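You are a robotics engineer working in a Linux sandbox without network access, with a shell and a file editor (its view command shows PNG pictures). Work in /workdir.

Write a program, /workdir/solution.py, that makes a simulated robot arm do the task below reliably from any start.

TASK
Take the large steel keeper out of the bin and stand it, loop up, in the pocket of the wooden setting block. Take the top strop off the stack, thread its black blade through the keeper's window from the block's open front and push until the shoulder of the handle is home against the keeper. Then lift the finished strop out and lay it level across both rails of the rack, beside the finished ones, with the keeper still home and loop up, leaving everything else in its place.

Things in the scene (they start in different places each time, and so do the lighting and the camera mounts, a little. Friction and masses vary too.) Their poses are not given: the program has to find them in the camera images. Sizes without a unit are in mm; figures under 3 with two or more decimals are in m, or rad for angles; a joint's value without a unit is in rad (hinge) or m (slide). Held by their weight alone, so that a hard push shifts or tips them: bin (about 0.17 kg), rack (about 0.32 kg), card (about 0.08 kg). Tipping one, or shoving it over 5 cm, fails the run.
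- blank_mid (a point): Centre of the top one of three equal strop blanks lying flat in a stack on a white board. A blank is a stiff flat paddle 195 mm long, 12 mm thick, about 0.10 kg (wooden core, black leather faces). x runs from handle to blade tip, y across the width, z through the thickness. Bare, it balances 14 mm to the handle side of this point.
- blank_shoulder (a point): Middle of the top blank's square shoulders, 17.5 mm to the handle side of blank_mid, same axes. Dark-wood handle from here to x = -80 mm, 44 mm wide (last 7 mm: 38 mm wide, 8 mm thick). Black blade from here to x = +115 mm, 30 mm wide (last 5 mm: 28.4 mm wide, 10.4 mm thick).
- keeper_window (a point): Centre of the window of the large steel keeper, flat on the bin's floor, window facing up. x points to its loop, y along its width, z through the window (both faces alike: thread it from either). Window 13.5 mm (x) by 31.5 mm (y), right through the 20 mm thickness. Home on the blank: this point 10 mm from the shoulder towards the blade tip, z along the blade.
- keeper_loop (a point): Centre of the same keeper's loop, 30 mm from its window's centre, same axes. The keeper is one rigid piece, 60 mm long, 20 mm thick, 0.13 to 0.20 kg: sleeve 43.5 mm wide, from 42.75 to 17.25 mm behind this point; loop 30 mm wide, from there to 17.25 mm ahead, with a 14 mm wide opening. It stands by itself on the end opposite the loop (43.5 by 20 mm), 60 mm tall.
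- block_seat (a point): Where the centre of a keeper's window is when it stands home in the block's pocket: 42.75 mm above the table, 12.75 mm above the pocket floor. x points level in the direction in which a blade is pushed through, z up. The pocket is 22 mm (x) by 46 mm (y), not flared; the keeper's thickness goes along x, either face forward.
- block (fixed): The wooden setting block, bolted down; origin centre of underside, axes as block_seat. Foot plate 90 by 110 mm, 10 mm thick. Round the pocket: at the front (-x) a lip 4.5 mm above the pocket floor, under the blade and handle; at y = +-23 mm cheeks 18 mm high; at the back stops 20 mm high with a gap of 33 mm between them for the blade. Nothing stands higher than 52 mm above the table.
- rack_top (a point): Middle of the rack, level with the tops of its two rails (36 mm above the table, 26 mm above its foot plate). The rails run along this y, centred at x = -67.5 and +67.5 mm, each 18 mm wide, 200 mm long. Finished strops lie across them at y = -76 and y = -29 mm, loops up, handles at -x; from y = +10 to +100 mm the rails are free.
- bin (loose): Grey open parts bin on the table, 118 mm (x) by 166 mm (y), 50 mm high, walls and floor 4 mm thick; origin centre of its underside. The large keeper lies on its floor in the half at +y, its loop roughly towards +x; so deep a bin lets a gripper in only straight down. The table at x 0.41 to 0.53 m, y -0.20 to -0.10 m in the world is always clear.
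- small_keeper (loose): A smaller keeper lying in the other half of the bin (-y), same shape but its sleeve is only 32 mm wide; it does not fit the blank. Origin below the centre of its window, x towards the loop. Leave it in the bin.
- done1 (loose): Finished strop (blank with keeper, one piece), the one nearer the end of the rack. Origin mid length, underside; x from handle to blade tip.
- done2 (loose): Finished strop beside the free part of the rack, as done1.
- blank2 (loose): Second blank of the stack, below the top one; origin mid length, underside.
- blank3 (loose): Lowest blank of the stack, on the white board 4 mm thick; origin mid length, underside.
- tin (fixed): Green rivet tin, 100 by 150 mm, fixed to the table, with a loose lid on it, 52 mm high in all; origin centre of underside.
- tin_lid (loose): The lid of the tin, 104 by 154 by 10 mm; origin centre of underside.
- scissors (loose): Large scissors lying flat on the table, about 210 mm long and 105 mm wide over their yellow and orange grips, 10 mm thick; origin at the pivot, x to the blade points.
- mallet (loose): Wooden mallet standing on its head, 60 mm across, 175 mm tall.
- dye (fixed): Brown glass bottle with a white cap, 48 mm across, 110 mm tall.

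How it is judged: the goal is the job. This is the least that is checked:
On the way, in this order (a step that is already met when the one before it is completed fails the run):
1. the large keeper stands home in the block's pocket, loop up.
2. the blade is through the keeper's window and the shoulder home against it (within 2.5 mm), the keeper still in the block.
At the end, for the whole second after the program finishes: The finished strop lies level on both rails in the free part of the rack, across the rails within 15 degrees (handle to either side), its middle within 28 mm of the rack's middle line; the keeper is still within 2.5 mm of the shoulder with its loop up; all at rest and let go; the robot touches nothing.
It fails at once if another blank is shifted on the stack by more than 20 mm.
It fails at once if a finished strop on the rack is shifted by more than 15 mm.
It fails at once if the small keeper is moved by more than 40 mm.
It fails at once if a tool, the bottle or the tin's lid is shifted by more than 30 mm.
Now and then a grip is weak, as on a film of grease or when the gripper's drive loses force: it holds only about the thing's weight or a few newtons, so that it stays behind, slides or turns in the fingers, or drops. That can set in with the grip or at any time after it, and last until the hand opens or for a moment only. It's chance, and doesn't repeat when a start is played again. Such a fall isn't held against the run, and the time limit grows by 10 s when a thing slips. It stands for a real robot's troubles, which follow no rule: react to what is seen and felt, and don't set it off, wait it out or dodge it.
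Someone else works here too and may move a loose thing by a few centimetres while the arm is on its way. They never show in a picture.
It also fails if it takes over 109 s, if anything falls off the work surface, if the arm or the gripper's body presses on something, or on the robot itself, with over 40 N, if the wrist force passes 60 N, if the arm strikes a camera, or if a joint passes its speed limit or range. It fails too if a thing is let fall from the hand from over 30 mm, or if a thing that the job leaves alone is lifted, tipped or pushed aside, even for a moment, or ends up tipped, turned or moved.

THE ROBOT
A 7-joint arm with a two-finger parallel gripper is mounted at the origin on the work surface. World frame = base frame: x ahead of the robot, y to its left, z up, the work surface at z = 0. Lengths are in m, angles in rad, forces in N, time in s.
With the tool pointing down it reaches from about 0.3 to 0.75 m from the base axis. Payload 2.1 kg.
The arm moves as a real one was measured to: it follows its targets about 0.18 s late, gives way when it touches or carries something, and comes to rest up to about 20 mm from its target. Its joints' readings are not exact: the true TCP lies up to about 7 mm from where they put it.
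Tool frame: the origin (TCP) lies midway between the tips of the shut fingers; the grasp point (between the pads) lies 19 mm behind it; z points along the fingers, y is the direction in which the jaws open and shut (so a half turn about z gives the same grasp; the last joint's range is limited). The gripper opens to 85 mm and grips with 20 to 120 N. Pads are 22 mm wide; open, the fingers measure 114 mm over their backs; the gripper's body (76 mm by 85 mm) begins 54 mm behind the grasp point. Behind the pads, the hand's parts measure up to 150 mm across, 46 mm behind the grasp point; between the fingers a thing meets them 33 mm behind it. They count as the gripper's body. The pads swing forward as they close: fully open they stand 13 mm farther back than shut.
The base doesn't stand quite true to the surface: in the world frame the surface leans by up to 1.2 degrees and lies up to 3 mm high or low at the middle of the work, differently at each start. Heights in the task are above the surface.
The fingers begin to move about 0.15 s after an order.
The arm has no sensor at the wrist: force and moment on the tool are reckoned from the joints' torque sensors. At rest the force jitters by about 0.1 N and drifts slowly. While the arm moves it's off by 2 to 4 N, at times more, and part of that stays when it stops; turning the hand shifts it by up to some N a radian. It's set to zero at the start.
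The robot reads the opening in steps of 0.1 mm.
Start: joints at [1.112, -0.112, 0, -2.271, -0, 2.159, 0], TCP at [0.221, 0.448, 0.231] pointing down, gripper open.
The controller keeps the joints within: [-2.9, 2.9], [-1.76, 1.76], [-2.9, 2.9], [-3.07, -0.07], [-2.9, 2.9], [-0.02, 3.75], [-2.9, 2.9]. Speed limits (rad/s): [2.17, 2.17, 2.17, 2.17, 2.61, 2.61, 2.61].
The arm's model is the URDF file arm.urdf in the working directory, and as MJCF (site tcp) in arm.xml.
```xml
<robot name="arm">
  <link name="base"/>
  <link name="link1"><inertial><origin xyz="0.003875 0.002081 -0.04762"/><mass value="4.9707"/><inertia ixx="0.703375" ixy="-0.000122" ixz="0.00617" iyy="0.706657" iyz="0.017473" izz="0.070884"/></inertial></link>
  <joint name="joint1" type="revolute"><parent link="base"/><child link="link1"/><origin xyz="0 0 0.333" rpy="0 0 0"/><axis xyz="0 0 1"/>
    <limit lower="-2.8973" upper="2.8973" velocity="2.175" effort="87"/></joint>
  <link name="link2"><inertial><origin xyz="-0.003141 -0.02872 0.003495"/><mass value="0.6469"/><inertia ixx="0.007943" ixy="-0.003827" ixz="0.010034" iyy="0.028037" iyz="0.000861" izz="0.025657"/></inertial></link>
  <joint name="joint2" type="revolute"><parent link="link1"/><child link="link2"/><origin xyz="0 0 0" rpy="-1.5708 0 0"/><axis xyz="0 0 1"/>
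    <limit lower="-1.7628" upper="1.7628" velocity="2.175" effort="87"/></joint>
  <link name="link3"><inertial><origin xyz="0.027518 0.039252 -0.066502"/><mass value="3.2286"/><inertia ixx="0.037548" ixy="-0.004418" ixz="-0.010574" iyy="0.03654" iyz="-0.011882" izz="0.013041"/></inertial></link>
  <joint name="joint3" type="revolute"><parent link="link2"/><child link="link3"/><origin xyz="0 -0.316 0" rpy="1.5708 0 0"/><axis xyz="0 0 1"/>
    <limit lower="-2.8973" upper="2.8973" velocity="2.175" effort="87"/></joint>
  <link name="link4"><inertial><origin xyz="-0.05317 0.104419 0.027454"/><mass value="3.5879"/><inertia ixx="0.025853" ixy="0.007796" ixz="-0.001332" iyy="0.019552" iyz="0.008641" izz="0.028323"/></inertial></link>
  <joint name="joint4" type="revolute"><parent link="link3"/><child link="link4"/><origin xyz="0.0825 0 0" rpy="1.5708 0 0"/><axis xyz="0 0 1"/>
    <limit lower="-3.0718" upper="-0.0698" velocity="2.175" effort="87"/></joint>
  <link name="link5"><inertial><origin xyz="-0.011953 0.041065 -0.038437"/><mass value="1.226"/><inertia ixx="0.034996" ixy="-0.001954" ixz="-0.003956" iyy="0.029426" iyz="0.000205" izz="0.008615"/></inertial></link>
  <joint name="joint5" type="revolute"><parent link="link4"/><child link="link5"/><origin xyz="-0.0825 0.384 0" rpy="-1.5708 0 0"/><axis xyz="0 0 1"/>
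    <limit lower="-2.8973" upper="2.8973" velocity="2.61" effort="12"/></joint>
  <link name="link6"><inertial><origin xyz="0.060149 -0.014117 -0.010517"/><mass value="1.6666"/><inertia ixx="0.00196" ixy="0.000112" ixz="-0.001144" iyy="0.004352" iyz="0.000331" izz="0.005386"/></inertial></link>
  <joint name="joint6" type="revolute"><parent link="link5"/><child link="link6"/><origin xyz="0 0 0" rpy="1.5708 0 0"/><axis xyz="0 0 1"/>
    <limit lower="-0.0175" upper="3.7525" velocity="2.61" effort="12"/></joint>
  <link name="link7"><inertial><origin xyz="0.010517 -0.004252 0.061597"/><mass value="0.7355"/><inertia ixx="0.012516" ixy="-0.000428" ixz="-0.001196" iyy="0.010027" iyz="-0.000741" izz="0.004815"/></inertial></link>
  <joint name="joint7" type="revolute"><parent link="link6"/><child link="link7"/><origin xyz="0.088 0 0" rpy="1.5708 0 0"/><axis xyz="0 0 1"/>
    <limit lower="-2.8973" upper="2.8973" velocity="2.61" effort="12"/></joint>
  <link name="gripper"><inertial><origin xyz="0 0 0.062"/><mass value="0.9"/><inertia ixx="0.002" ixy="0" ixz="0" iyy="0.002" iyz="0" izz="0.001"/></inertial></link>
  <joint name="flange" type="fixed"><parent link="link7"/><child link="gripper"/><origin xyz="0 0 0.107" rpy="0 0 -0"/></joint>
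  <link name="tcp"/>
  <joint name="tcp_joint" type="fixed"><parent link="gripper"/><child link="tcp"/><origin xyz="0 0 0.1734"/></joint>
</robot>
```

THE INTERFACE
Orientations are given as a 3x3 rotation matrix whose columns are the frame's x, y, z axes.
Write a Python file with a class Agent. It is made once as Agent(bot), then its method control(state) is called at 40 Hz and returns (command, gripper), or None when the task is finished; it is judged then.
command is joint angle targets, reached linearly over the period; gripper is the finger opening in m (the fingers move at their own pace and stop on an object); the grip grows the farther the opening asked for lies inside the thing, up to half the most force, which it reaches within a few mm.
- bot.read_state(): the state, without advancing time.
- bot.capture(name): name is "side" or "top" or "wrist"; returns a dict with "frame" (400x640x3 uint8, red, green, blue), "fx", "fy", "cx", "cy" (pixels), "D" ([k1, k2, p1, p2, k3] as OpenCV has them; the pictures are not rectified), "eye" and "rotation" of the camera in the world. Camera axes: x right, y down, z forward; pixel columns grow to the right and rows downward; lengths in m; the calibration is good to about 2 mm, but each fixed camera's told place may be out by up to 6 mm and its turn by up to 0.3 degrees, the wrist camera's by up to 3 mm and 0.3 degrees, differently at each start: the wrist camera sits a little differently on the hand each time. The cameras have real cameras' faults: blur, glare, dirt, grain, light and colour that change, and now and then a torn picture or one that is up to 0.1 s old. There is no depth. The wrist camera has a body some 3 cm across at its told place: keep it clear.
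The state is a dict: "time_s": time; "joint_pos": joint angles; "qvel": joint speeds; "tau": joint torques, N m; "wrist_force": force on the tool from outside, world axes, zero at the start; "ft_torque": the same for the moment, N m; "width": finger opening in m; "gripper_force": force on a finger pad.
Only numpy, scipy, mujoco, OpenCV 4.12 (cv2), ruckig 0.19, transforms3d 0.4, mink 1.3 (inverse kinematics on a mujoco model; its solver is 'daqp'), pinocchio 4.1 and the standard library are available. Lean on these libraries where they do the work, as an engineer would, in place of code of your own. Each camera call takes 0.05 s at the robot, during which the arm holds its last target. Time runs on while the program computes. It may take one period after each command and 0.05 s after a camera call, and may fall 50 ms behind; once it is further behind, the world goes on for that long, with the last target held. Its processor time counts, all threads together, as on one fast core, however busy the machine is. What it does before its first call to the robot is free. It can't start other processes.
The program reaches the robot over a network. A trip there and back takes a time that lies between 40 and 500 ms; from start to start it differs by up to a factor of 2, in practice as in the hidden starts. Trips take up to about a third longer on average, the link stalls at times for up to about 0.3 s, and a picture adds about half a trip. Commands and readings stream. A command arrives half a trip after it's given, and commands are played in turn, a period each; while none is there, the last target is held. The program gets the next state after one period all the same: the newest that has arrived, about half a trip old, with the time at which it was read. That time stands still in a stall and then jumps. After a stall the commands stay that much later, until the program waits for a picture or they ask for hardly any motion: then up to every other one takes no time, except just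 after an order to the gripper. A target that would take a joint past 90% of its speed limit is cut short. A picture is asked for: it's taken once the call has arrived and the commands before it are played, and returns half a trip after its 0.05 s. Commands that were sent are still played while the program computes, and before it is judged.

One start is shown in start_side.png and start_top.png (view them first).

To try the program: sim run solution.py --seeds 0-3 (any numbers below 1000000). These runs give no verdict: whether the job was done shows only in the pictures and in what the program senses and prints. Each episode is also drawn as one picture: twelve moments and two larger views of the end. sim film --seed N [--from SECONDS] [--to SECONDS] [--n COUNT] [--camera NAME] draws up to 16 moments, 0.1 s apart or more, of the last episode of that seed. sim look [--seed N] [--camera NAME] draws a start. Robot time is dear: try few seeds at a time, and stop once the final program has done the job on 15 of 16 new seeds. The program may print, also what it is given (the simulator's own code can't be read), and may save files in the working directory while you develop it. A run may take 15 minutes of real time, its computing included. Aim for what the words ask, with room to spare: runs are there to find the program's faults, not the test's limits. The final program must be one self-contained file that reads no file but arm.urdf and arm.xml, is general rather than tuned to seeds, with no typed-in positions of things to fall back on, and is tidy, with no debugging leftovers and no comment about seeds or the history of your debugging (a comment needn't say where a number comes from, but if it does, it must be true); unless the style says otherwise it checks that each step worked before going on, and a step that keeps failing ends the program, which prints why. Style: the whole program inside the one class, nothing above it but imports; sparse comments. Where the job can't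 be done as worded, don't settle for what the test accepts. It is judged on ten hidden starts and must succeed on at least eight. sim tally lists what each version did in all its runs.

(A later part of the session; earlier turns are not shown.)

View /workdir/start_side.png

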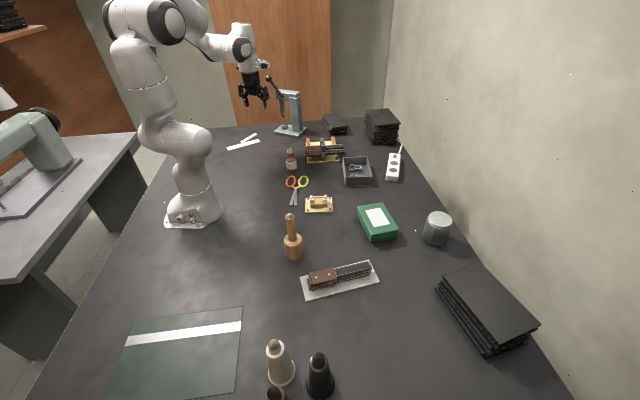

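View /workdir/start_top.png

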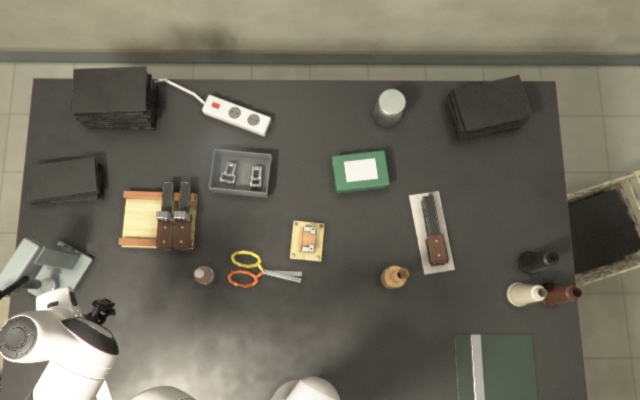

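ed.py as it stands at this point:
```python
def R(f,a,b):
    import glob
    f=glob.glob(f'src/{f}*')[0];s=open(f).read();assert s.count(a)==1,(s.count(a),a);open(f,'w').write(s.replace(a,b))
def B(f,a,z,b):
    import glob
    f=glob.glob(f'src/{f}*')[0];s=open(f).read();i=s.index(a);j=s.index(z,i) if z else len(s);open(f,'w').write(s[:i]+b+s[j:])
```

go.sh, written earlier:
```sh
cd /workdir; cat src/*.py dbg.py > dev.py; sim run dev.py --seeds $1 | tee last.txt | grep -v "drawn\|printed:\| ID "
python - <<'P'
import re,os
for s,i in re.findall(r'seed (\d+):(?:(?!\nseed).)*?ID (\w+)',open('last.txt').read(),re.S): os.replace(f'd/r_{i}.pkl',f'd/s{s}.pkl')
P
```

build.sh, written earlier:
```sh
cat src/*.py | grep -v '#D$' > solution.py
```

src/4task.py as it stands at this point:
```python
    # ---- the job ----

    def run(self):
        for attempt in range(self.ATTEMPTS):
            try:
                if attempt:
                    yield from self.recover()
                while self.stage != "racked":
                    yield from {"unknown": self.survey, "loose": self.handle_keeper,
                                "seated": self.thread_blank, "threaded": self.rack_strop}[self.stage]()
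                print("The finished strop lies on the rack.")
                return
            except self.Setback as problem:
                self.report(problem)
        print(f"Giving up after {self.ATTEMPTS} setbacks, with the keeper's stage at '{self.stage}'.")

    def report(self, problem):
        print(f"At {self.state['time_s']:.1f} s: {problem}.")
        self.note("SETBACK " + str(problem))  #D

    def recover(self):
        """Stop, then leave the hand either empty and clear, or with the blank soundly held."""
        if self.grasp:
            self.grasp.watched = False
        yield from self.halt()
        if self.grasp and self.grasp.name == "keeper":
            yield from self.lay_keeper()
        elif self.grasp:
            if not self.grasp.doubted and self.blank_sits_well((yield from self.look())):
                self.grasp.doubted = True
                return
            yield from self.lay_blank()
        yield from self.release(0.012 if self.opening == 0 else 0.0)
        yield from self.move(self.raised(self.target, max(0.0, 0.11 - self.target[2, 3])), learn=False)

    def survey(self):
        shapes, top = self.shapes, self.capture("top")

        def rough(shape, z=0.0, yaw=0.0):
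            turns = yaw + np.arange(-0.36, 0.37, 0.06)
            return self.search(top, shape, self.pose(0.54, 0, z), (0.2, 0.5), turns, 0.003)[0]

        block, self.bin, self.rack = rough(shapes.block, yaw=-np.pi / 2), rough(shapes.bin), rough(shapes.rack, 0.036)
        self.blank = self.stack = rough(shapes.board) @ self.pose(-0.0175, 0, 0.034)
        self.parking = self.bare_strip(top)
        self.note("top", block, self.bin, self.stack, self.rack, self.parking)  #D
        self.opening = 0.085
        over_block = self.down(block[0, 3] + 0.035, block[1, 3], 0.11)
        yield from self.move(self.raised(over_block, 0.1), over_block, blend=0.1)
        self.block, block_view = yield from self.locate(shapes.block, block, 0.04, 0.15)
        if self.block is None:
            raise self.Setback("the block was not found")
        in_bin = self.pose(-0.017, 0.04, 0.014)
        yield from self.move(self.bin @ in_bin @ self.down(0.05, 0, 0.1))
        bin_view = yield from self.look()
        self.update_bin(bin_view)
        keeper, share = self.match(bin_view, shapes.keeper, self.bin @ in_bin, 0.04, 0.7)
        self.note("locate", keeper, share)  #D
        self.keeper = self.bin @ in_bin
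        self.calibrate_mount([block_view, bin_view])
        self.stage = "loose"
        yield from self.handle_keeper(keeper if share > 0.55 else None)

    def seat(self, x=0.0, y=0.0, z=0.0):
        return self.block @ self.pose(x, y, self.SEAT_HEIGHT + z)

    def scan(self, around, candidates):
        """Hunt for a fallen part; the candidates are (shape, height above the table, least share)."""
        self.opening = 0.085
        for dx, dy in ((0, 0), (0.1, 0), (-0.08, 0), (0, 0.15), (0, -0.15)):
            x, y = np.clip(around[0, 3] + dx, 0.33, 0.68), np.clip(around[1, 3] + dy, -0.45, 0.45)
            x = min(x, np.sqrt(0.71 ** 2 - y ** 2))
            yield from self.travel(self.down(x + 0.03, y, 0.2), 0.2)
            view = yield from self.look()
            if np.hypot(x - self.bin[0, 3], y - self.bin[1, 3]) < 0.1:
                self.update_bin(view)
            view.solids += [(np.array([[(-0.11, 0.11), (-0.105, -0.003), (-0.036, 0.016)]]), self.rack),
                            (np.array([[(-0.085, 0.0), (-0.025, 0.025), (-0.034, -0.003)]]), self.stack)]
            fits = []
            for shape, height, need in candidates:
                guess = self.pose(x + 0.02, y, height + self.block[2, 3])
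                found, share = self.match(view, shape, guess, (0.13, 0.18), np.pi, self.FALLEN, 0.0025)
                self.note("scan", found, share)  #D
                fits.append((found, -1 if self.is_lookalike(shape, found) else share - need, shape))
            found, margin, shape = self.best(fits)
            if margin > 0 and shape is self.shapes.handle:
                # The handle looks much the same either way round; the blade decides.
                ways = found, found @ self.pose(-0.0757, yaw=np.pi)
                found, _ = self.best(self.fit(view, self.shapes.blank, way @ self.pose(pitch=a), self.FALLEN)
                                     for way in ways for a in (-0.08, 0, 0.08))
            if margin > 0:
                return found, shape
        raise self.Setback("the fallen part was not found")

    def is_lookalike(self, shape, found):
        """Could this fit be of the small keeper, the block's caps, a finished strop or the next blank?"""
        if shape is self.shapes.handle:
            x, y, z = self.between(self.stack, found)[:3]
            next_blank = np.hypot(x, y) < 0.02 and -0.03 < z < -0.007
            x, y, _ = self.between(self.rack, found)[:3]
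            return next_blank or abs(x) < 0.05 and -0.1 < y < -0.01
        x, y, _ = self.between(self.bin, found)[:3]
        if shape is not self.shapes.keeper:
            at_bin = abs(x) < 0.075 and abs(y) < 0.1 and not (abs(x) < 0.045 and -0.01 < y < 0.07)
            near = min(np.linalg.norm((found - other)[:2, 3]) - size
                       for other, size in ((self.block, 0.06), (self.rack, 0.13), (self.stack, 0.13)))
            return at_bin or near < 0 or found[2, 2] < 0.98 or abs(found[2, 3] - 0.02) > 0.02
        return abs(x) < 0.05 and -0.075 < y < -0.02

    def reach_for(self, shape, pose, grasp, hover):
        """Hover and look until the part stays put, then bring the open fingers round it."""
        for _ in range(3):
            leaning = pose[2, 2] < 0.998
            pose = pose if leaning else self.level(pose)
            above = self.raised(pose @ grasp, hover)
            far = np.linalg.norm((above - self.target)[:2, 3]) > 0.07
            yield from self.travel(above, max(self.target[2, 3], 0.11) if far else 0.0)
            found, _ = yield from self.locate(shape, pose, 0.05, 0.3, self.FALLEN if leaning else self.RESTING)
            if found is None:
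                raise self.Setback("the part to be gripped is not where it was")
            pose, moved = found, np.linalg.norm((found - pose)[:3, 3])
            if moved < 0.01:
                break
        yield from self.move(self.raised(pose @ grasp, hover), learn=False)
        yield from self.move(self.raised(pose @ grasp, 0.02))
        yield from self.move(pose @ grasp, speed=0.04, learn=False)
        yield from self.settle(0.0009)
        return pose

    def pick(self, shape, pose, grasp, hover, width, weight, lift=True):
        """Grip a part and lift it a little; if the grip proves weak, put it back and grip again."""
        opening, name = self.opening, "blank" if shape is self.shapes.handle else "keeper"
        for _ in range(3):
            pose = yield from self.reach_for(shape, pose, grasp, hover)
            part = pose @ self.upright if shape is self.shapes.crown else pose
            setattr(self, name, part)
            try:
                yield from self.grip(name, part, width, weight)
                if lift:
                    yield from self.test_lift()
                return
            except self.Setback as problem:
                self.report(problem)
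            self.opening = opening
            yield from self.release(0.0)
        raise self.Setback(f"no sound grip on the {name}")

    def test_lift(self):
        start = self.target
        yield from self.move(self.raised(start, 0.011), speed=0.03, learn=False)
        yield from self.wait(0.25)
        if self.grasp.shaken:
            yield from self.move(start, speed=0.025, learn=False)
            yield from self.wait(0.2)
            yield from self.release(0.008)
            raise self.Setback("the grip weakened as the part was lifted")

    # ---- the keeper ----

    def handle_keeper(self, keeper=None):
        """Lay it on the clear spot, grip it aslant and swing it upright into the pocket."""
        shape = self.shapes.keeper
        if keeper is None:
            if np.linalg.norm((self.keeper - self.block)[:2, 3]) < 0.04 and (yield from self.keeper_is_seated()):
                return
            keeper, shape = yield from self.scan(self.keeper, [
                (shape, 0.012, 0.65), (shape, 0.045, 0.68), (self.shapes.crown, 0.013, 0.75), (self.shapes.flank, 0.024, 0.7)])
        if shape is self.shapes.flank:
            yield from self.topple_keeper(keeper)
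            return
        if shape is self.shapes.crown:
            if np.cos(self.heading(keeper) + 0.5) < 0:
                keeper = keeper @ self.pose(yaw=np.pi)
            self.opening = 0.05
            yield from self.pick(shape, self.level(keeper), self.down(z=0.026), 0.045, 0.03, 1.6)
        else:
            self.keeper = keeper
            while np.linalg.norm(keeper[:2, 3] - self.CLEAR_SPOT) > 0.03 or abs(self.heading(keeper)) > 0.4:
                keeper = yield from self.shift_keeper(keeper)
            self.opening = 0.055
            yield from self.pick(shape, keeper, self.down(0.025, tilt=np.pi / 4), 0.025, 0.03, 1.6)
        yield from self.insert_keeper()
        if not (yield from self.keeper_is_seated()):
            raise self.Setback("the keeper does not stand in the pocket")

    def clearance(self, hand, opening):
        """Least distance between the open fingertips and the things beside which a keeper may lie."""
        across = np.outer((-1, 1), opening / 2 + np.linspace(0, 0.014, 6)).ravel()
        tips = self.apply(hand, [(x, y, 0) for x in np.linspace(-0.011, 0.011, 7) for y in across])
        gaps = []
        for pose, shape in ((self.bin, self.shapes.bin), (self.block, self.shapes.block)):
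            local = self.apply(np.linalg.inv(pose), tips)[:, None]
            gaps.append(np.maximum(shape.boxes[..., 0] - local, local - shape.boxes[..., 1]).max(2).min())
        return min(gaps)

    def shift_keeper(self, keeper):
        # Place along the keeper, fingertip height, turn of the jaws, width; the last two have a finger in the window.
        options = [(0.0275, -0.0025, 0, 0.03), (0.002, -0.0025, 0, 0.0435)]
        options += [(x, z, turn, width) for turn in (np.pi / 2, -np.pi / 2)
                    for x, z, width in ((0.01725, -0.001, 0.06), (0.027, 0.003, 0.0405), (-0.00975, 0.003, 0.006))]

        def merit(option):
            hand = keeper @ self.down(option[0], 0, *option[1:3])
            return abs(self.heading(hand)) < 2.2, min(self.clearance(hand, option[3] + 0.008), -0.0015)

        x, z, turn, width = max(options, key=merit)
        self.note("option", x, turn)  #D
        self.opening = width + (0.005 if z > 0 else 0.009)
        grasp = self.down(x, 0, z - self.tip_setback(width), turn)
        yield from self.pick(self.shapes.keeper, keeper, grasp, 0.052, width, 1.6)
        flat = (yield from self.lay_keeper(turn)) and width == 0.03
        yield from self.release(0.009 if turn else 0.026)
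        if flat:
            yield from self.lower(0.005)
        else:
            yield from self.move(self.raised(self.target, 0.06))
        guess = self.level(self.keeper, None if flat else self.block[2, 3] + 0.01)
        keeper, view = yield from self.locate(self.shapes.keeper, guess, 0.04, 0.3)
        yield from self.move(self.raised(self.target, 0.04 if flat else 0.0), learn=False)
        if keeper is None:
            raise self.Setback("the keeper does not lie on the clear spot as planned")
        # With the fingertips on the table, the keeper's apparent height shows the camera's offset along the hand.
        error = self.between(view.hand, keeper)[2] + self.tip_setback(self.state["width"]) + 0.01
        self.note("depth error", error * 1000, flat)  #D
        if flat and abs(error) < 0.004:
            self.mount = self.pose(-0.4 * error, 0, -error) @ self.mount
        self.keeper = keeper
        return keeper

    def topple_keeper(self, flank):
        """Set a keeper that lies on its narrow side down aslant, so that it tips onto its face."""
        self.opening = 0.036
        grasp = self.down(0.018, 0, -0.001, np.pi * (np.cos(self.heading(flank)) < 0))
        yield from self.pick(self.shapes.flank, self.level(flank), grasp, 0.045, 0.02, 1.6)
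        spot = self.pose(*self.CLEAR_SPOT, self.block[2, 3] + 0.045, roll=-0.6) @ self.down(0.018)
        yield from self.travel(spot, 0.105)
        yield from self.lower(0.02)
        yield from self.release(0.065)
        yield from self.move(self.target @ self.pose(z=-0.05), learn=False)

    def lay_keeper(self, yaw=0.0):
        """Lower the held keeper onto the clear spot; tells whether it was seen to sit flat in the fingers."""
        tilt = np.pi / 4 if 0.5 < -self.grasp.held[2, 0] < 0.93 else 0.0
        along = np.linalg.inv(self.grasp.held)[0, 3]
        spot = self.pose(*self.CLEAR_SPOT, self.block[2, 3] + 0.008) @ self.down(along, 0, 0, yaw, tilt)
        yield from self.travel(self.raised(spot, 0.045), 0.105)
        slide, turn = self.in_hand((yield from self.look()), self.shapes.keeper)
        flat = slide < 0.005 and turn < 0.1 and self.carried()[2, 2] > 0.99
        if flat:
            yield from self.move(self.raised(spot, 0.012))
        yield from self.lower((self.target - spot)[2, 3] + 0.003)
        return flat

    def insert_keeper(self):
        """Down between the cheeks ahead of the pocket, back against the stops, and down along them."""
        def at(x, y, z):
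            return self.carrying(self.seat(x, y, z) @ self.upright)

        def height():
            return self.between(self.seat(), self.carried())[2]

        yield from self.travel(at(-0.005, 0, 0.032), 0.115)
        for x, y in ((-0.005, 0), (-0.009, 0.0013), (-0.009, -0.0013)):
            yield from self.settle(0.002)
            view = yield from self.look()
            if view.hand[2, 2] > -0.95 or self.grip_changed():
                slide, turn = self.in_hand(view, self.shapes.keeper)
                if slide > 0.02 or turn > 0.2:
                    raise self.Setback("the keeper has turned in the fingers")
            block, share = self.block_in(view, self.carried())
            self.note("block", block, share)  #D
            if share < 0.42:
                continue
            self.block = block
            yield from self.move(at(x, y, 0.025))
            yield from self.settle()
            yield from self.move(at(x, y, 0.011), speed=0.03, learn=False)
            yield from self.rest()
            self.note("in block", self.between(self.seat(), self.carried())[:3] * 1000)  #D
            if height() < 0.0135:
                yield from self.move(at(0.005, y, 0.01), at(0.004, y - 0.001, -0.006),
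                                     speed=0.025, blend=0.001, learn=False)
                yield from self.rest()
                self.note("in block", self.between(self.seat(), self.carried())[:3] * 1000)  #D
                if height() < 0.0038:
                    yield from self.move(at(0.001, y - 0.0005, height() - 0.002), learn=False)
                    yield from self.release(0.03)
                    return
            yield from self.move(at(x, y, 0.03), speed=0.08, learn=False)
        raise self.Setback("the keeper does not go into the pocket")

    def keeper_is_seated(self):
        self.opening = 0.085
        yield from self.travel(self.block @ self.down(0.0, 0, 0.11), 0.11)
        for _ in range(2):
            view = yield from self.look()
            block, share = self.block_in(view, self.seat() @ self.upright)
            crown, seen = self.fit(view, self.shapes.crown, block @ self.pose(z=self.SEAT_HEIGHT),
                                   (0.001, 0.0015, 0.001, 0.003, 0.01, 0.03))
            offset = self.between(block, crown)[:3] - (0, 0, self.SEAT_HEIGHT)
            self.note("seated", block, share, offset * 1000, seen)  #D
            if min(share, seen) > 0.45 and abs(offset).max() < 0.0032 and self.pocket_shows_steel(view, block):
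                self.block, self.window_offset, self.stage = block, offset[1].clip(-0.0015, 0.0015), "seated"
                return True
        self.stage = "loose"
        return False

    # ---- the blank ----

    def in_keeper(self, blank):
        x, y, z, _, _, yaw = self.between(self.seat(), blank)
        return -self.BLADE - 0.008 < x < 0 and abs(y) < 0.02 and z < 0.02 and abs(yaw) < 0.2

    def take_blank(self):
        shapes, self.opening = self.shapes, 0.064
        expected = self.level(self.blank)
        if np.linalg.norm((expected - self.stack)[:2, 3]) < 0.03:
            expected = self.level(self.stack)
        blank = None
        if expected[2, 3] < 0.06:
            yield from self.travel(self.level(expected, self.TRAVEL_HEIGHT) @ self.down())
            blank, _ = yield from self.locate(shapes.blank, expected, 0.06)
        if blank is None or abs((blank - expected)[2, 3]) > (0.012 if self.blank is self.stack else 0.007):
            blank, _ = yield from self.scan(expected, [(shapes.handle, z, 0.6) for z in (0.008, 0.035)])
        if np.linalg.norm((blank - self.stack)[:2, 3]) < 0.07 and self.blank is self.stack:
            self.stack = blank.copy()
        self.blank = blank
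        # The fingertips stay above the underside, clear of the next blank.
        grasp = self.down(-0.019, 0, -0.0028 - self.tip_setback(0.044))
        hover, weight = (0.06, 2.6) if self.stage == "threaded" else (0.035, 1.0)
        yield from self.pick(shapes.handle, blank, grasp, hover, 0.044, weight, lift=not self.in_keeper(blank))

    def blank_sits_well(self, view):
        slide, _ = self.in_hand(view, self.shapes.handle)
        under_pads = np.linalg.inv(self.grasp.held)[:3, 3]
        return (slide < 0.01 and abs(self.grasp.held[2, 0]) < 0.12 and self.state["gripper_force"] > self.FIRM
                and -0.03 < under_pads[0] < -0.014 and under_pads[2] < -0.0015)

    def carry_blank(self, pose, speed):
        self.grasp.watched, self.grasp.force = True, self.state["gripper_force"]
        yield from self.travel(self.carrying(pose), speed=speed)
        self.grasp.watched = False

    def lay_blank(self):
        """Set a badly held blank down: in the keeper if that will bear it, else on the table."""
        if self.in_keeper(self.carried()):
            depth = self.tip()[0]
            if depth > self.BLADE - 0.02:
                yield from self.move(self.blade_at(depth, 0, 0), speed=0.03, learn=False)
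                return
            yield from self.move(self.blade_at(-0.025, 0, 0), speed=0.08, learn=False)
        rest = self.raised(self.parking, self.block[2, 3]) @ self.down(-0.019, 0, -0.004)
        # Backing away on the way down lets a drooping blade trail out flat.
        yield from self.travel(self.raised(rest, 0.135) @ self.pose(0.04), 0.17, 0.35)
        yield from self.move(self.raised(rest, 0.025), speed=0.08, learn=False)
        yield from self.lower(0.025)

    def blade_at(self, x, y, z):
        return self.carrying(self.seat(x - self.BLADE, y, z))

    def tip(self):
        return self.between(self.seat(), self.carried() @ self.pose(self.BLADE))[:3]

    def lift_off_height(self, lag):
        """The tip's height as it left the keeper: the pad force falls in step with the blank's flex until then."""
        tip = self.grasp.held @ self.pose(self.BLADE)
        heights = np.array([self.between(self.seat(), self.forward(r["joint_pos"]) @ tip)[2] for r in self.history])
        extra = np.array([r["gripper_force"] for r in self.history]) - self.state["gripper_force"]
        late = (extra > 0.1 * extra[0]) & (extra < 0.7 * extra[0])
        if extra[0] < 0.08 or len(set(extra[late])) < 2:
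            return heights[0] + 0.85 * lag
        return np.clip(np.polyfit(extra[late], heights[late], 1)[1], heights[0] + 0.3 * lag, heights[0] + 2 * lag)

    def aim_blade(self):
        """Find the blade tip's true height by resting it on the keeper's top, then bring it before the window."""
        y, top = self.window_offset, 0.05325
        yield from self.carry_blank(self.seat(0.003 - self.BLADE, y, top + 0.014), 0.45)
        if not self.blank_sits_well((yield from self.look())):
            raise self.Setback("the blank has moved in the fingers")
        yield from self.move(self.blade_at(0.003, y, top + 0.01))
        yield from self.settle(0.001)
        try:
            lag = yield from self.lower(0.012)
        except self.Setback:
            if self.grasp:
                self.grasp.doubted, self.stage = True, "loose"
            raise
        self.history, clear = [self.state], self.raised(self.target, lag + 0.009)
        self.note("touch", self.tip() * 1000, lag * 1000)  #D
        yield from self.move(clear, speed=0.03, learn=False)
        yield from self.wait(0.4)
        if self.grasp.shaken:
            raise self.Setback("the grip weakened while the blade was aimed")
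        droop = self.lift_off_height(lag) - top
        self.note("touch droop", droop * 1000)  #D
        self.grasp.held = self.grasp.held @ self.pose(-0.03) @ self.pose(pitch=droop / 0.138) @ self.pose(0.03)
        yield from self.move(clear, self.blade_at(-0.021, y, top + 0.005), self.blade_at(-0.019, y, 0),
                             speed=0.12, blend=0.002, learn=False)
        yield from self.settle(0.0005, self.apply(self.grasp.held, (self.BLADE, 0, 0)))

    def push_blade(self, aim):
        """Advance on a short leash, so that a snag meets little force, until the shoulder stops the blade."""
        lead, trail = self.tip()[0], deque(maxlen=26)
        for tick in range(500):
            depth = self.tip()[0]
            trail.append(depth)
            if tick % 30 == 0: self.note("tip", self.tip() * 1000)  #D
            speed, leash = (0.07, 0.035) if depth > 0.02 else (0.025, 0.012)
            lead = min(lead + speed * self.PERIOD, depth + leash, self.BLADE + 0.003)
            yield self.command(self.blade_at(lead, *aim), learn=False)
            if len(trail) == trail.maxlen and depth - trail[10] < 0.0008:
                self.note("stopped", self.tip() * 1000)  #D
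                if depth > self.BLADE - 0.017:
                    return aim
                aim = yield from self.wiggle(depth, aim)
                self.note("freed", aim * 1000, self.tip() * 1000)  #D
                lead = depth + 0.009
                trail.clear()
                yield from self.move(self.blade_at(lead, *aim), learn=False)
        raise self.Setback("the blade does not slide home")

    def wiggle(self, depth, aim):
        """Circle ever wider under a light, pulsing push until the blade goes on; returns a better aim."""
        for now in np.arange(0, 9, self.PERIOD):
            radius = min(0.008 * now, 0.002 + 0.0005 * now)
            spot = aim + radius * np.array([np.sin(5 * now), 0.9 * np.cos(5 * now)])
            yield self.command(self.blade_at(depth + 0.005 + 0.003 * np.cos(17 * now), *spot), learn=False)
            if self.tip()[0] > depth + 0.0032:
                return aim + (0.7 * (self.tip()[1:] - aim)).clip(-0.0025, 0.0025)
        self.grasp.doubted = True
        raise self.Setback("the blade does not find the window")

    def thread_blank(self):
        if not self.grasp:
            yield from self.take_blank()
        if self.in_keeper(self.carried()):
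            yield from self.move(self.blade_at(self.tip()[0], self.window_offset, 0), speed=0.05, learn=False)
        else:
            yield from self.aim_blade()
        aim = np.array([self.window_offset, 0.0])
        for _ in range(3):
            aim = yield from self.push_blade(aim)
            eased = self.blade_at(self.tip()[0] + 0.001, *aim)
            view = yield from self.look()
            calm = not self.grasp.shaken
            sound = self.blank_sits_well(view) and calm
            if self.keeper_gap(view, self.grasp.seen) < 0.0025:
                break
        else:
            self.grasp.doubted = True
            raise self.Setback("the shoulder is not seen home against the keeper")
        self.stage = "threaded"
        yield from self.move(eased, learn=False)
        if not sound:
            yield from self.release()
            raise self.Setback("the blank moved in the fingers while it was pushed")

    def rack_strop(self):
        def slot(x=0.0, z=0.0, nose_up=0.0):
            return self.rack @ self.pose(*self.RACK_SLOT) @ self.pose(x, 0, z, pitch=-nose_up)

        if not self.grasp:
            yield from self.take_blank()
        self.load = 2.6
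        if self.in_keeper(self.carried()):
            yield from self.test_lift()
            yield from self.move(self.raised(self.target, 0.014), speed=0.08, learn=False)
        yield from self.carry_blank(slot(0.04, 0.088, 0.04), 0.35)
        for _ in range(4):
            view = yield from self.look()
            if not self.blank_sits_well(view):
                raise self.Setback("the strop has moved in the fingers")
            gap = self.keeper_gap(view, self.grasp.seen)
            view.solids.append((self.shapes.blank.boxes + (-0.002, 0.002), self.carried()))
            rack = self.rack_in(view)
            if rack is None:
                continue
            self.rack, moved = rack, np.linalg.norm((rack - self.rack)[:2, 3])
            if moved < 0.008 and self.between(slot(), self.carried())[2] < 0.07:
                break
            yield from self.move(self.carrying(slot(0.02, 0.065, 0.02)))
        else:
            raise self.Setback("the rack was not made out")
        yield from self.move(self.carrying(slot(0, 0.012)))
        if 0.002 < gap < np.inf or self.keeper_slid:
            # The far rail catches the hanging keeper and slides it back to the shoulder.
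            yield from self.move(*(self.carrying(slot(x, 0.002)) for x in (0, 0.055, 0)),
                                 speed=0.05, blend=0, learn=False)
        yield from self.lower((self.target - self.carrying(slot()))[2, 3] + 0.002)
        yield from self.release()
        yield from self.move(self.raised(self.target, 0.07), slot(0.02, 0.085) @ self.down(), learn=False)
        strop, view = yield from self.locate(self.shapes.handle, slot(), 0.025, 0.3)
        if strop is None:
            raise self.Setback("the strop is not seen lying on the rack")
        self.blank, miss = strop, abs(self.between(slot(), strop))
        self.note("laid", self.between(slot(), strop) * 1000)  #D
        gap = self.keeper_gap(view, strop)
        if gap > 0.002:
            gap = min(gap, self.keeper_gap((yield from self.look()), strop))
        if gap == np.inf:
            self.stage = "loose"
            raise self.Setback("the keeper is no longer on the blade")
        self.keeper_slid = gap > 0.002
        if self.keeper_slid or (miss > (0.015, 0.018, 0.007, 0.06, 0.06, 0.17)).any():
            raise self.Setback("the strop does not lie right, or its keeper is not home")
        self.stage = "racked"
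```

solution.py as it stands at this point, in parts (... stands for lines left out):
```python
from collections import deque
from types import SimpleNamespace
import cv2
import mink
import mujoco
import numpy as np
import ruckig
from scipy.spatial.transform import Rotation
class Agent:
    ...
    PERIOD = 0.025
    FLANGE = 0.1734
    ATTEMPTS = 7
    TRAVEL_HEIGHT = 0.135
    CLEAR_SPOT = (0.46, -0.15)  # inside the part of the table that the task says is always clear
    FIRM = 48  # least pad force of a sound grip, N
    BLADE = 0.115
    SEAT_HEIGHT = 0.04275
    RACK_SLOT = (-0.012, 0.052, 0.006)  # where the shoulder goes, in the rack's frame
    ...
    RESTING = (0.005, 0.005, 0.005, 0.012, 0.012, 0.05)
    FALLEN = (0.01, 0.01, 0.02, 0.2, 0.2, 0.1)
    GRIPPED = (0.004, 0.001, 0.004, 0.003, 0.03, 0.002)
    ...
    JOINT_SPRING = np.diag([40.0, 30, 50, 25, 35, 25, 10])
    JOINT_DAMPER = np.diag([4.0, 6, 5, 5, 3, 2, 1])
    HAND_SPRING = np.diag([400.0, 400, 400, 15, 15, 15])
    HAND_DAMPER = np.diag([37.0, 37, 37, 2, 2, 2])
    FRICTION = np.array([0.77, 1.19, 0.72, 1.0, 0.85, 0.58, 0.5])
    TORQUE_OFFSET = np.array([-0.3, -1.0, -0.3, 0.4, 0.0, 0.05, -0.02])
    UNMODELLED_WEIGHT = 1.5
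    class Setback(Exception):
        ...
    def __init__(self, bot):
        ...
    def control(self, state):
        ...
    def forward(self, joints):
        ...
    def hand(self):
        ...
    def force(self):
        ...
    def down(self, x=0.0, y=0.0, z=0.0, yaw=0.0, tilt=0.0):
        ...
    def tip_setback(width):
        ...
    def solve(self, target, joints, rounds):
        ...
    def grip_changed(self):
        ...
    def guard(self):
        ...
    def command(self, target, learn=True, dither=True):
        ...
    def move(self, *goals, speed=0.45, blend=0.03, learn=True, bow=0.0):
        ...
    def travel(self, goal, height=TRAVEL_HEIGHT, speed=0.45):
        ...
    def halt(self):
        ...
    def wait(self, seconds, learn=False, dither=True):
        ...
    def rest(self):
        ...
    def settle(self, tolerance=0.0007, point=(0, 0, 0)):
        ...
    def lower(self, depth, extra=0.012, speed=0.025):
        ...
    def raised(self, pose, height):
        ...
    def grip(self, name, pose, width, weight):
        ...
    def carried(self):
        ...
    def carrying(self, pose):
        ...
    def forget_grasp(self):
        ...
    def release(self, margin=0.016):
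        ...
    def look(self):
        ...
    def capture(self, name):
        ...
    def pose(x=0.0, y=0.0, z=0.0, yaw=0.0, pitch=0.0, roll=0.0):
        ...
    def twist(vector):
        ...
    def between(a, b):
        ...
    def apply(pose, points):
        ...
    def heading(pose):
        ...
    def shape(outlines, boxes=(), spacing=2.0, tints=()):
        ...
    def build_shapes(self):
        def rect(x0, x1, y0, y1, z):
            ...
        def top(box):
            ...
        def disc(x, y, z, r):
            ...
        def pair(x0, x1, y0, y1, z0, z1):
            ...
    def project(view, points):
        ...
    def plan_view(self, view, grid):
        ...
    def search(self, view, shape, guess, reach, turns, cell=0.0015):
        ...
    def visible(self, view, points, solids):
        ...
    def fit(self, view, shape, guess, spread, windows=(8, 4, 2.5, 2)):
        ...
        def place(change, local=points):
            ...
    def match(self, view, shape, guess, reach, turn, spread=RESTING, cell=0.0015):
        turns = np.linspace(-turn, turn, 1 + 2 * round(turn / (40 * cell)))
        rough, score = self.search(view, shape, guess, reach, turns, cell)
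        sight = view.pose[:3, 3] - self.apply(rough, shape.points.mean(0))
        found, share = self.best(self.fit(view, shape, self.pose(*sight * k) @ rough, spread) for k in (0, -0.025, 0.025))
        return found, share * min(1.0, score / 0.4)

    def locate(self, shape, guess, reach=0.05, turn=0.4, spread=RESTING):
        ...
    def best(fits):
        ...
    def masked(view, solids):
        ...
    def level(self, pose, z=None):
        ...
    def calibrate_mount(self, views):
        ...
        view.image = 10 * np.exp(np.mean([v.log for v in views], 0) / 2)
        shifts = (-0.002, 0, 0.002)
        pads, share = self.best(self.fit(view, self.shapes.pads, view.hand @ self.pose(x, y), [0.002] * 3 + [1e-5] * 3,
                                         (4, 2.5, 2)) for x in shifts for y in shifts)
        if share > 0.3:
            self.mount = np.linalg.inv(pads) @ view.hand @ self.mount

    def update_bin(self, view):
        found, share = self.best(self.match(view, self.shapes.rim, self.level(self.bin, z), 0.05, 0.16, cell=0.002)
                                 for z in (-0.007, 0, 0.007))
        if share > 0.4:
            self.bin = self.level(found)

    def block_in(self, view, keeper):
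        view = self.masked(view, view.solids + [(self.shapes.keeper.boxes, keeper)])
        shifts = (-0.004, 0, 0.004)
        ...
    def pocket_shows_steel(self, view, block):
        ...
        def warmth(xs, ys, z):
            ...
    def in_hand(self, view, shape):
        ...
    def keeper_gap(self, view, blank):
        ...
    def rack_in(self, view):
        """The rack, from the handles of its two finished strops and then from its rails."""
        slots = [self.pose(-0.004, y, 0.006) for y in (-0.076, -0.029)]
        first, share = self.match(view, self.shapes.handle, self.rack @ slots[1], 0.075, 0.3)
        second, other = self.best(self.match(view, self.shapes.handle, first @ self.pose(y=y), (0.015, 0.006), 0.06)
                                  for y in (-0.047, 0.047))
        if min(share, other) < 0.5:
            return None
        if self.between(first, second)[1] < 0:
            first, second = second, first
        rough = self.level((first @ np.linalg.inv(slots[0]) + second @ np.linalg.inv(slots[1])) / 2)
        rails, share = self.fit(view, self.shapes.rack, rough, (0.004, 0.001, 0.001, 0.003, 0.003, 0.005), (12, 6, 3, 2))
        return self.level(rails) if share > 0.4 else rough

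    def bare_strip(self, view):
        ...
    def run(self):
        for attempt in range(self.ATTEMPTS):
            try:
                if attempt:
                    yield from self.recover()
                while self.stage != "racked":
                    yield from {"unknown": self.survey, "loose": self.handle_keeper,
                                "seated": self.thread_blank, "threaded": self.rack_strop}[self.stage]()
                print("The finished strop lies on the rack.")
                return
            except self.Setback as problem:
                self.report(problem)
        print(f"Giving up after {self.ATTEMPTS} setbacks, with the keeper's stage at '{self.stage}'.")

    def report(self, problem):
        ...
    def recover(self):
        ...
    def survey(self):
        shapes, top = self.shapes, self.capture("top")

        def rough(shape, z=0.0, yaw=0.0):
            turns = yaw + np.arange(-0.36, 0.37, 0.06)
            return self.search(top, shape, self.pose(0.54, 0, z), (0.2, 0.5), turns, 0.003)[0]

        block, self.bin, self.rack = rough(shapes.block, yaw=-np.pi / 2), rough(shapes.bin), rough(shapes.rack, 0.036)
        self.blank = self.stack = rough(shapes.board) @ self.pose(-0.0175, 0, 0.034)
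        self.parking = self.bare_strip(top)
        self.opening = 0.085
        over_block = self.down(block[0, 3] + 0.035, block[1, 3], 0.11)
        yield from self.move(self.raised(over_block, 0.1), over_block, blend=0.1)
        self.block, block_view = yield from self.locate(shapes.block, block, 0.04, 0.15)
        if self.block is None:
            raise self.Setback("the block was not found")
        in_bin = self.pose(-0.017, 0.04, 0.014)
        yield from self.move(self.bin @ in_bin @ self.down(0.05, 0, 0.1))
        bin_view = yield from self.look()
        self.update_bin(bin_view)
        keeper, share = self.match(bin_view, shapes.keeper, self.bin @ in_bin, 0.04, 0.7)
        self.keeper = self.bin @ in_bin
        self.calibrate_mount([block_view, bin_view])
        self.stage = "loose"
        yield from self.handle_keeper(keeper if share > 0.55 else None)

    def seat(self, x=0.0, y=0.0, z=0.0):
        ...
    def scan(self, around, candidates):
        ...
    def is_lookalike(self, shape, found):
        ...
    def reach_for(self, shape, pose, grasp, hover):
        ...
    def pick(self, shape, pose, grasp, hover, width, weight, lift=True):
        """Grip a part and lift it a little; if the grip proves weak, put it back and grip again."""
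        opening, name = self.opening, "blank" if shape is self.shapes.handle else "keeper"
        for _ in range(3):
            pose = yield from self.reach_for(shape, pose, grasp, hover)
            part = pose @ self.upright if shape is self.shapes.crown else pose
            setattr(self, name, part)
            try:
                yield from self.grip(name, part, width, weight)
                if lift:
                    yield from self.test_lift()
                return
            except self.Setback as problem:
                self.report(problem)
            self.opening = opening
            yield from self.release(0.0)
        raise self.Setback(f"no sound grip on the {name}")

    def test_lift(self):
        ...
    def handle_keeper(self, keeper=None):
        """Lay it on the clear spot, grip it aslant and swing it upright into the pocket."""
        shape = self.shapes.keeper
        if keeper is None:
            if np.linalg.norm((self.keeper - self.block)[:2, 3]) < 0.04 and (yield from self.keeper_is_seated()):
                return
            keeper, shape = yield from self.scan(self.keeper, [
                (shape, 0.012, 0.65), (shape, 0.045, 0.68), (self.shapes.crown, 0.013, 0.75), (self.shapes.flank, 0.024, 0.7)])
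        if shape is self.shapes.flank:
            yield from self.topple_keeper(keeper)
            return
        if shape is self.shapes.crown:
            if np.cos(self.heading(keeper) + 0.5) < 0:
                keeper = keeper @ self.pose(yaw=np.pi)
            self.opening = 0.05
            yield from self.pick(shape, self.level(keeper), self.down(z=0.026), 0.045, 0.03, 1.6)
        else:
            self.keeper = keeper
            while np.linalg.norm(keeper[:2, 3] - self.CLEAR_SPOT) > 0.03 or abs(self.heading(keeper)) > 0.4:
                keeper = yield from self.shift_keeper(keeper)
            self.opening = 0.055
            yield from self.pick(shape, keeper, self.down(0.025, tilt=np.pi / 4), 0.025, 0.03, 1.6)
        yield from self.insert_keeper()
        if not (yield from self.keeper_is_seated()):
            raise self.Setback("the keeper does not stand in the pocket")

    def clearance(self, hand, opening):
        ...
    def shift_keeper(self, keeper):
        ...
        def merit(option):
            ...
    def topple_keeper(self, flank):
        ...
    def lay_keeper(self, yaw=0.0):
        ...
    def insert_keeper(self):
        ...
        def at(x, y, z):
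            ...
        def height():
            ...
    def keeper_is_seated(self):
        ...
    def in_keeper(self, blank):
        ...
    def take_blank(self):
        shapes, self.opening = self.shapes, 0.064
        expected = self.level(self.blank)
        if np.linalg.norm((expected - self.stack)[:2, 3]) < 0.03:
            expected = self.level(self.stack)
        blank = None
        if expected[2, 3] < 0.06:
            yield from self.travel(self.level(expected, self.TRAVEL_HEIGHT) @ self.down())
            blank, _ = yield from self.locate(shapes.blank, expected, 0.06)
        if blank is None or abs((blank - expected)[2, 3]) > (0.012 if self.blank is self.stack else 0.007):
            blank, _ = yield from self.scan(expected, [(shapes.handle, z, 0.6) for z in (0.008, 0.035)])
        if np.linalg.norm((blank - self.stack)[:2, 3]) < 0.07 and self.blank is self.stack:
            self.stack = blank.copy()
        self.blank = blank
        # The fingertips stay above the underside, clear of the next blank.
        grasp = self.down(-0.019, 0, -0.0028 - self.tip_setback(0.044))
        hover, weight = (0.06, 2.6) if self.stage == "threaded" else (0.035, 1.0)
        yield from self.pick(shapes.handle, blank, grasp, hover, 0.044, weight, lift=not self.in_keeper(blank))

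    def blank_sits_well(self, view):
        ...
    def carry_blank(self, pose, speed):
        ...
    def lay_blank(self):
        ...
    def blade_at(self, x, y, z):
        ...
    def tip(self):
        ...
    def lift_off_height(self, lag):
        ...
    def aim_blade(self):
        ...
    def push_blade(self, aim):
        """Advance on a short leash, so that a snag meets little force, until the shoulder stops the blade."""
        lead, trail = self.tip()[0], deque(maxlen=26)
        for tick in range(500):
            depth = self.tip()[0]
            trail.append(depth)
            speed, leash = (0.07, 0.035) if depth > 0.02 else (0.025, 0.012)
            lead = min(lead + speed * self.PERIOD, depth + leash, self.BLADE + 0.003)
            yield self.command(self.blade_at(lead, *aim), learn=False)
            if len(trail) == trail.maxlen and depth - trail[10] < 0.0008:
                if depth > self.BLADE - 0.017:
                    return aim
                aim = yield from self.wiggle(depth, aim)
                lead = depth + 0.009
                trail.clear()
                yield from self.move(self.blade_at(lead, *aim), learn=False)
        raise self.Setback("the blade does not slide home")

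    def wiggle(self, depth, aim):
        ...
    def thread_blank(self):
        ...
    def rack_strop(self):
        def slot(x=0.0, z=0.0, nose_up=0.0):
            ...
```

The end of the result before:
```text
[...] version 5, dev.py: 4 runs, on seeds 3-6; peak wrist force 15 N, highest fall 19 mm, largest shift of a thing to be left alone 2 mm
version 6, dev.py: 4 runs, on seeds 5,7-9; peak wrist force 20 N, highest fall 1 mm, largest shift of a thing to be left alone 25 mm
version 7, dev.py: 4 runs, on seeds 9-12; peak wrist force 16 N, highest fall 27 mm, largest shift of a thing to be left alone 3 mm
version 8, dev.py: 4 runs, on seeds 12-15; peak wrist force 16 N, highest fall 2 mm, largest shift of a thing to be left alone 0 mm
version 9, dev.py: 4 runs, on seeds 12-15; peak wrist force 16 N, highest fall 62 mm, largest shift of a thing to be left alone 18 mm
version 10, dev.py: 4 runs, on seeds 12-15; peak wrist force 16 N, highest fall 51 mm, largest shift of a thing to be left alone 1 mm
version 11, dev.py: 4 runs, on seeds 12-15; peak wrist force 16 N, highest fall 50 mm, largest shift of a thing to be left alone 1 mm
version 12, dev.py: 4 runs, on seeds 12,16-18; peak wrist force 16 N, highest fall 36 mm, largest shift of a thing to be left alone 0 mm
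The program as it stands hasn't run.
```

```bash
cd /workdir && python - <<'E'
from ed import *
R(3,'''        found, share = self.best(self.fit(view, shape, self.pose(*sight * k) @ rough, spread) for k in (0, -0.025, 0.025))
''','''        found, share = self.best(self.fit(view, shape, self.pose(*sight * k) @ rough, spread)
                                 for k in (0, -0.025, 0.025))
''')
R(3,'''        rails, share = self.fit(view, self.shapes.rack, rough, (0.004, 0.001, 0.001, 0.003, 0.003, 0.005), (12, 6, 3, 2))
''','''        spread = 0.004, 0.001, 0.001, 0.003, 0.003, 0.005
        rails, share = self.fit(view, self.shapes.rack, rough, spread, (12, 6, 3, 2))
''')
R(3,'''    def update_bin(self, view):
        found, share = self.best(self.match(view, self.shapes.rim, self.level(self.bin, z), 0.05, 0.16, cell=0.002)
                                 for z in (-0.007, 0, 0.007))
''','''    def update_bin(self, view, heights=(-0.007, 0, 0.007)):
        spread = 0.005, 0.005, 0.0003 + np.ptp(heights) / 3, 0.012, 0.012, 0.05
        found, share = self.best(self.match(view, self.shapes.rim, self.level(self.bin, z), 0.05, 0.16, spread, 0.002)
                                 for z in heights)
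''')
R(4,'''        self.keeper = self.bin @ in_bin
        self.calibrate''','''        if share > 0.55:
            self.update_bin(bin_view, [keeper[2, 3] - in_bin[2, 3]])
        self.keeper = self.bin @ in_bin
        self.calibrate''')
R(4,'''            keeper, shape = yield from self.scan(self.keeper, [
                (shape, 0.012, 0.65), (shape, 0.045, 0.68), (self.shapes.crown, 0.013, 0.75), (self.shapes.flank, 0.024, 0.7)])
''','''            ways = [(shape, 0.012, 0.65), (shape, 0.045, 0.68), (self.shapes.crown, 0.013, 0.75),
                    (self.shapes.flank, 0.024, 0.7)]
            keeper, shape = yield from self.scan(self.keeper, ways)
''')
R(4,'for tick in range(500)','for _ in range(500)')
R(4,'''            if tick % 30 == 0: self.note("tip", self.tip() * 1000)  #D
''','')
R(4,'''            except self.Setback as problem:
                self.report(problem)
        print(f"Giving up after {self.ATTEMPTS} setbacks, with the keeper's stage at '{self.stage}'.")
''','''            except self.Setback as problem:
                self.report(problem)
                if attempt == self.ATTEMPTS - 1:
                    print(f"Giving up after {self.ATTEMPTS} setbacks; the last was that {problem}.")
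''')
R(4,'''        expected = self.level(self.blank)
        if np.linalg.norm((expected - self.stack)[:2, 3]) < 0.03:
''','''        untouched = self.blank is None
        expected = self.level(self.stack if untouched else self.blank)
        if np.linalg.norm((expected - self.stack)[:2, 3]) < 0.03:
''')
R(4,'(0.012 if self.blank is self.stack else 0.007)','(0.012 if untouched else 0.007)')
R(4,'''        if np.linalg.norm((blank - self.stack)[:2, 3]) < 0.07 and self.blank is self.stack:
            self.stack = blank.copy()''','''        if untouched and np.linalg.norm((blank - self.stack)[:2, 3]) < 0.07:
            self.stack = blank''')
R(4,'self.blank = self.stack = rough','self.stack = rough')
E
sh build.sh; awk 'length>120' solution.py; grep -n "self.blank\b" solution.py; cat v.py; cat dbg.py; sh go.sh 19-22
```

```text
67:        self.block = self.bin = self.stack = self.rack = self.keeper = self.blank = self.parking = None
935:        untouched = self.blank is None
936:        expected = self.level(self.stack if untouched else self.blank)
947:        self.blank = blank
1110:        self.blank, miss = strop, abs(self.between(slot(), strop))
from u import *
import time
from types import SimpleNamespace as NS
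exec(''.join(open(f).read() for f in sorted(glob.glob('src/*.py'))))
A=Agent.__new__(Agent);A.note=lambda n,*a:print('  ',n,*[show(x) if np.shape(x)==(4,4) else np.round(x*1.,2) for x in a]);S=A.build_shapes();cv2.setNumThreads(1)
def mk(c):
    T=np.eye(4);T[:3,:3]=c['rotation'];T[:3,3]=c['eye'];im=cv2.GaussianBlur(c['frame'].astype('f4'),(0,0),.7)
    return NS(pose=T,image=im,log=np.log(im+6),focal=np.array([c['fx'],c['fy']]),centre=np.array([c['cx'],c['cy']]),distortion=c['D'],solids=[],grain=np.median(np.linalg.norm(np.diff(im[::4],axis=1),axis=2)))
def draw(im,v,sh,T,k=1,col=(0,0,255)):
    for p in (A.project(v,A.apply(T,sh.points))+.5)*k-.5: cv2.circle(im,tuple(np.rint(p).clip(-9999,9999).astype(int)),int(k>1),col,-1)
def show(T): return np.r_[T[:3,3]*1e3,Ro.from_matrix(T[:3,:3]).as_euler('ZYX',degrees=True)].round(2)

def vw(c):
    v=mk(c);v.pose=c['pose'];v.hand=c['hand'];v.solids=list(c['solids'][:1]);A.state=c['st'];return v
def load(s): return pickle.load(open(f'd/s{s}.pkl','rb'))

import pickle, traceback, zlib
np.set_printoptions(precision=2, suppress=True, linewidth=200)
_Base = Agent
class Agent(_Base):
    def __init__(s, bot):
        s.L = []; s.V = []; s.Fi = []; s.N = []; s.id = None
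        class B:
            def read_state(_): return bot.read_state()
            def capture(_, n):
                c = bot.capture(n); c['st'] = bot.read_state(); c['name'] = n; s.V.append(c)
                if s.id is None: s.id = '%08x' % zlib.crc32(np.array(c['eye']).tobytes()); print('ID', s.id)
                return c
        super().__init__(B())
    def note(s, n, *a):
        def f(T):
            if np.shape(T) != (4, 4): return round(float(T), 2) if isinstance(T, (float, np.floating)) else T
            R = T[:3, :3]
            if abs(R[2, 0]) > .9: R = R @ s.pose(pitch=np.pi / 2)[:3, :3]
            return np.r_[T[:3, 3] * 1e3, Rotation.from_matrix(R).as_euler('ZYX', degrees=True)]
        s.N.append(' '.join(map(str, ['%.1f' % s.state['time_s'], n, *map(f, a), ' | F', s.force().round(1), 'w %.1f g %.0f' % (s.state['width'] * 1e3, s.state['gripper_force'])])))
    def capture(s, n):
        v = super().capture(n); v.i = len(s.V) - 1; s.V[-1].update(pose=v.pose, hand=v.hand, solids=v.solids); return v
    def fit(s, view, shape, guess, *a, **k):
        r = super().fit(view, shape, guess, *a, **k)
        n = [n for n, x in vars(s.shapes).items() if x is shape][0]
        s.Fi.append((view.i, n, guess, r, a, k)); return r
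    def dump(s): pickle.dump((s.L, s.V, s.Fi, s.N), open('d/r_%s.pkl' % s.id, 'wb'))
    def control(s, st):
        try: r = super().control(st)
        except Exception: print(traceback.format_exc()); r = None
        r = s.inject(r) if r else r
        if r is None: s.capture('top'); s.capture('side')
        if r is None or s.ticks % 200 == 0: s.dump()
        if r is not None: s.L.append((st, r, s.plan[-1], s.target, s.trim.copy()))
        return r

    FAULT = {}
    def inject(s, r):
        f = s.FAULT.get(s.id)
        if not f: return r
        if not hasattr(s, 'left'):
            H = s.target; x, y, z = H[:3, 3]; g = s.grasp
            if g and eval(f[0]): s.left = f[1]; s.w0 = s.state['width']; s.note('INJECT')
        if getattr(s, 'left', 0) > 0 and r[1] == 0:
            s.left -= 1; return r[0], s.w0 + f[2]
        elif hasattr(s, 'left'): s.left = 0
        return r
seed 19: ran (65.95 s, 2.18 s of it while the program computed)
  peaks (forces smoothed over 0.04 s; joint_speed as a share of its limit): {'wrist_N': 14.53, 'joint_speed': 0.75}
    The finished strop lies on the rack.
seed 20: ran (64.43 s, 2.19 s of it while the program computed)
  peaks (forces smoothed over 0.04 s; joint_speed as a share of its limit): {'wrist_N': 16.2, 'joint_speed': 0.79}
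    The finished strop lies on the rack.
seed 21: ran (69.41 s, 2.53 s of it while the program computed)
  peaks (forces smoothed over 0.04 s; joint_speed as a share of its limit): {'wrist_N': 15.55, 'joint_speed': 0.74}
    At 40.6 s: the grip weakened as the part was lifted.
    The finished strop lies on the rack.
seed 22: ran (68.28 s, 2.07 s of it while the program computed)
  peaks (forces smoothed over 0.04 s; joint_speed as a share of its limit): {'wrist_N': 16.31, 'joint_speed': 0.79}
    The finished strop lies on the rack.
4 run
```

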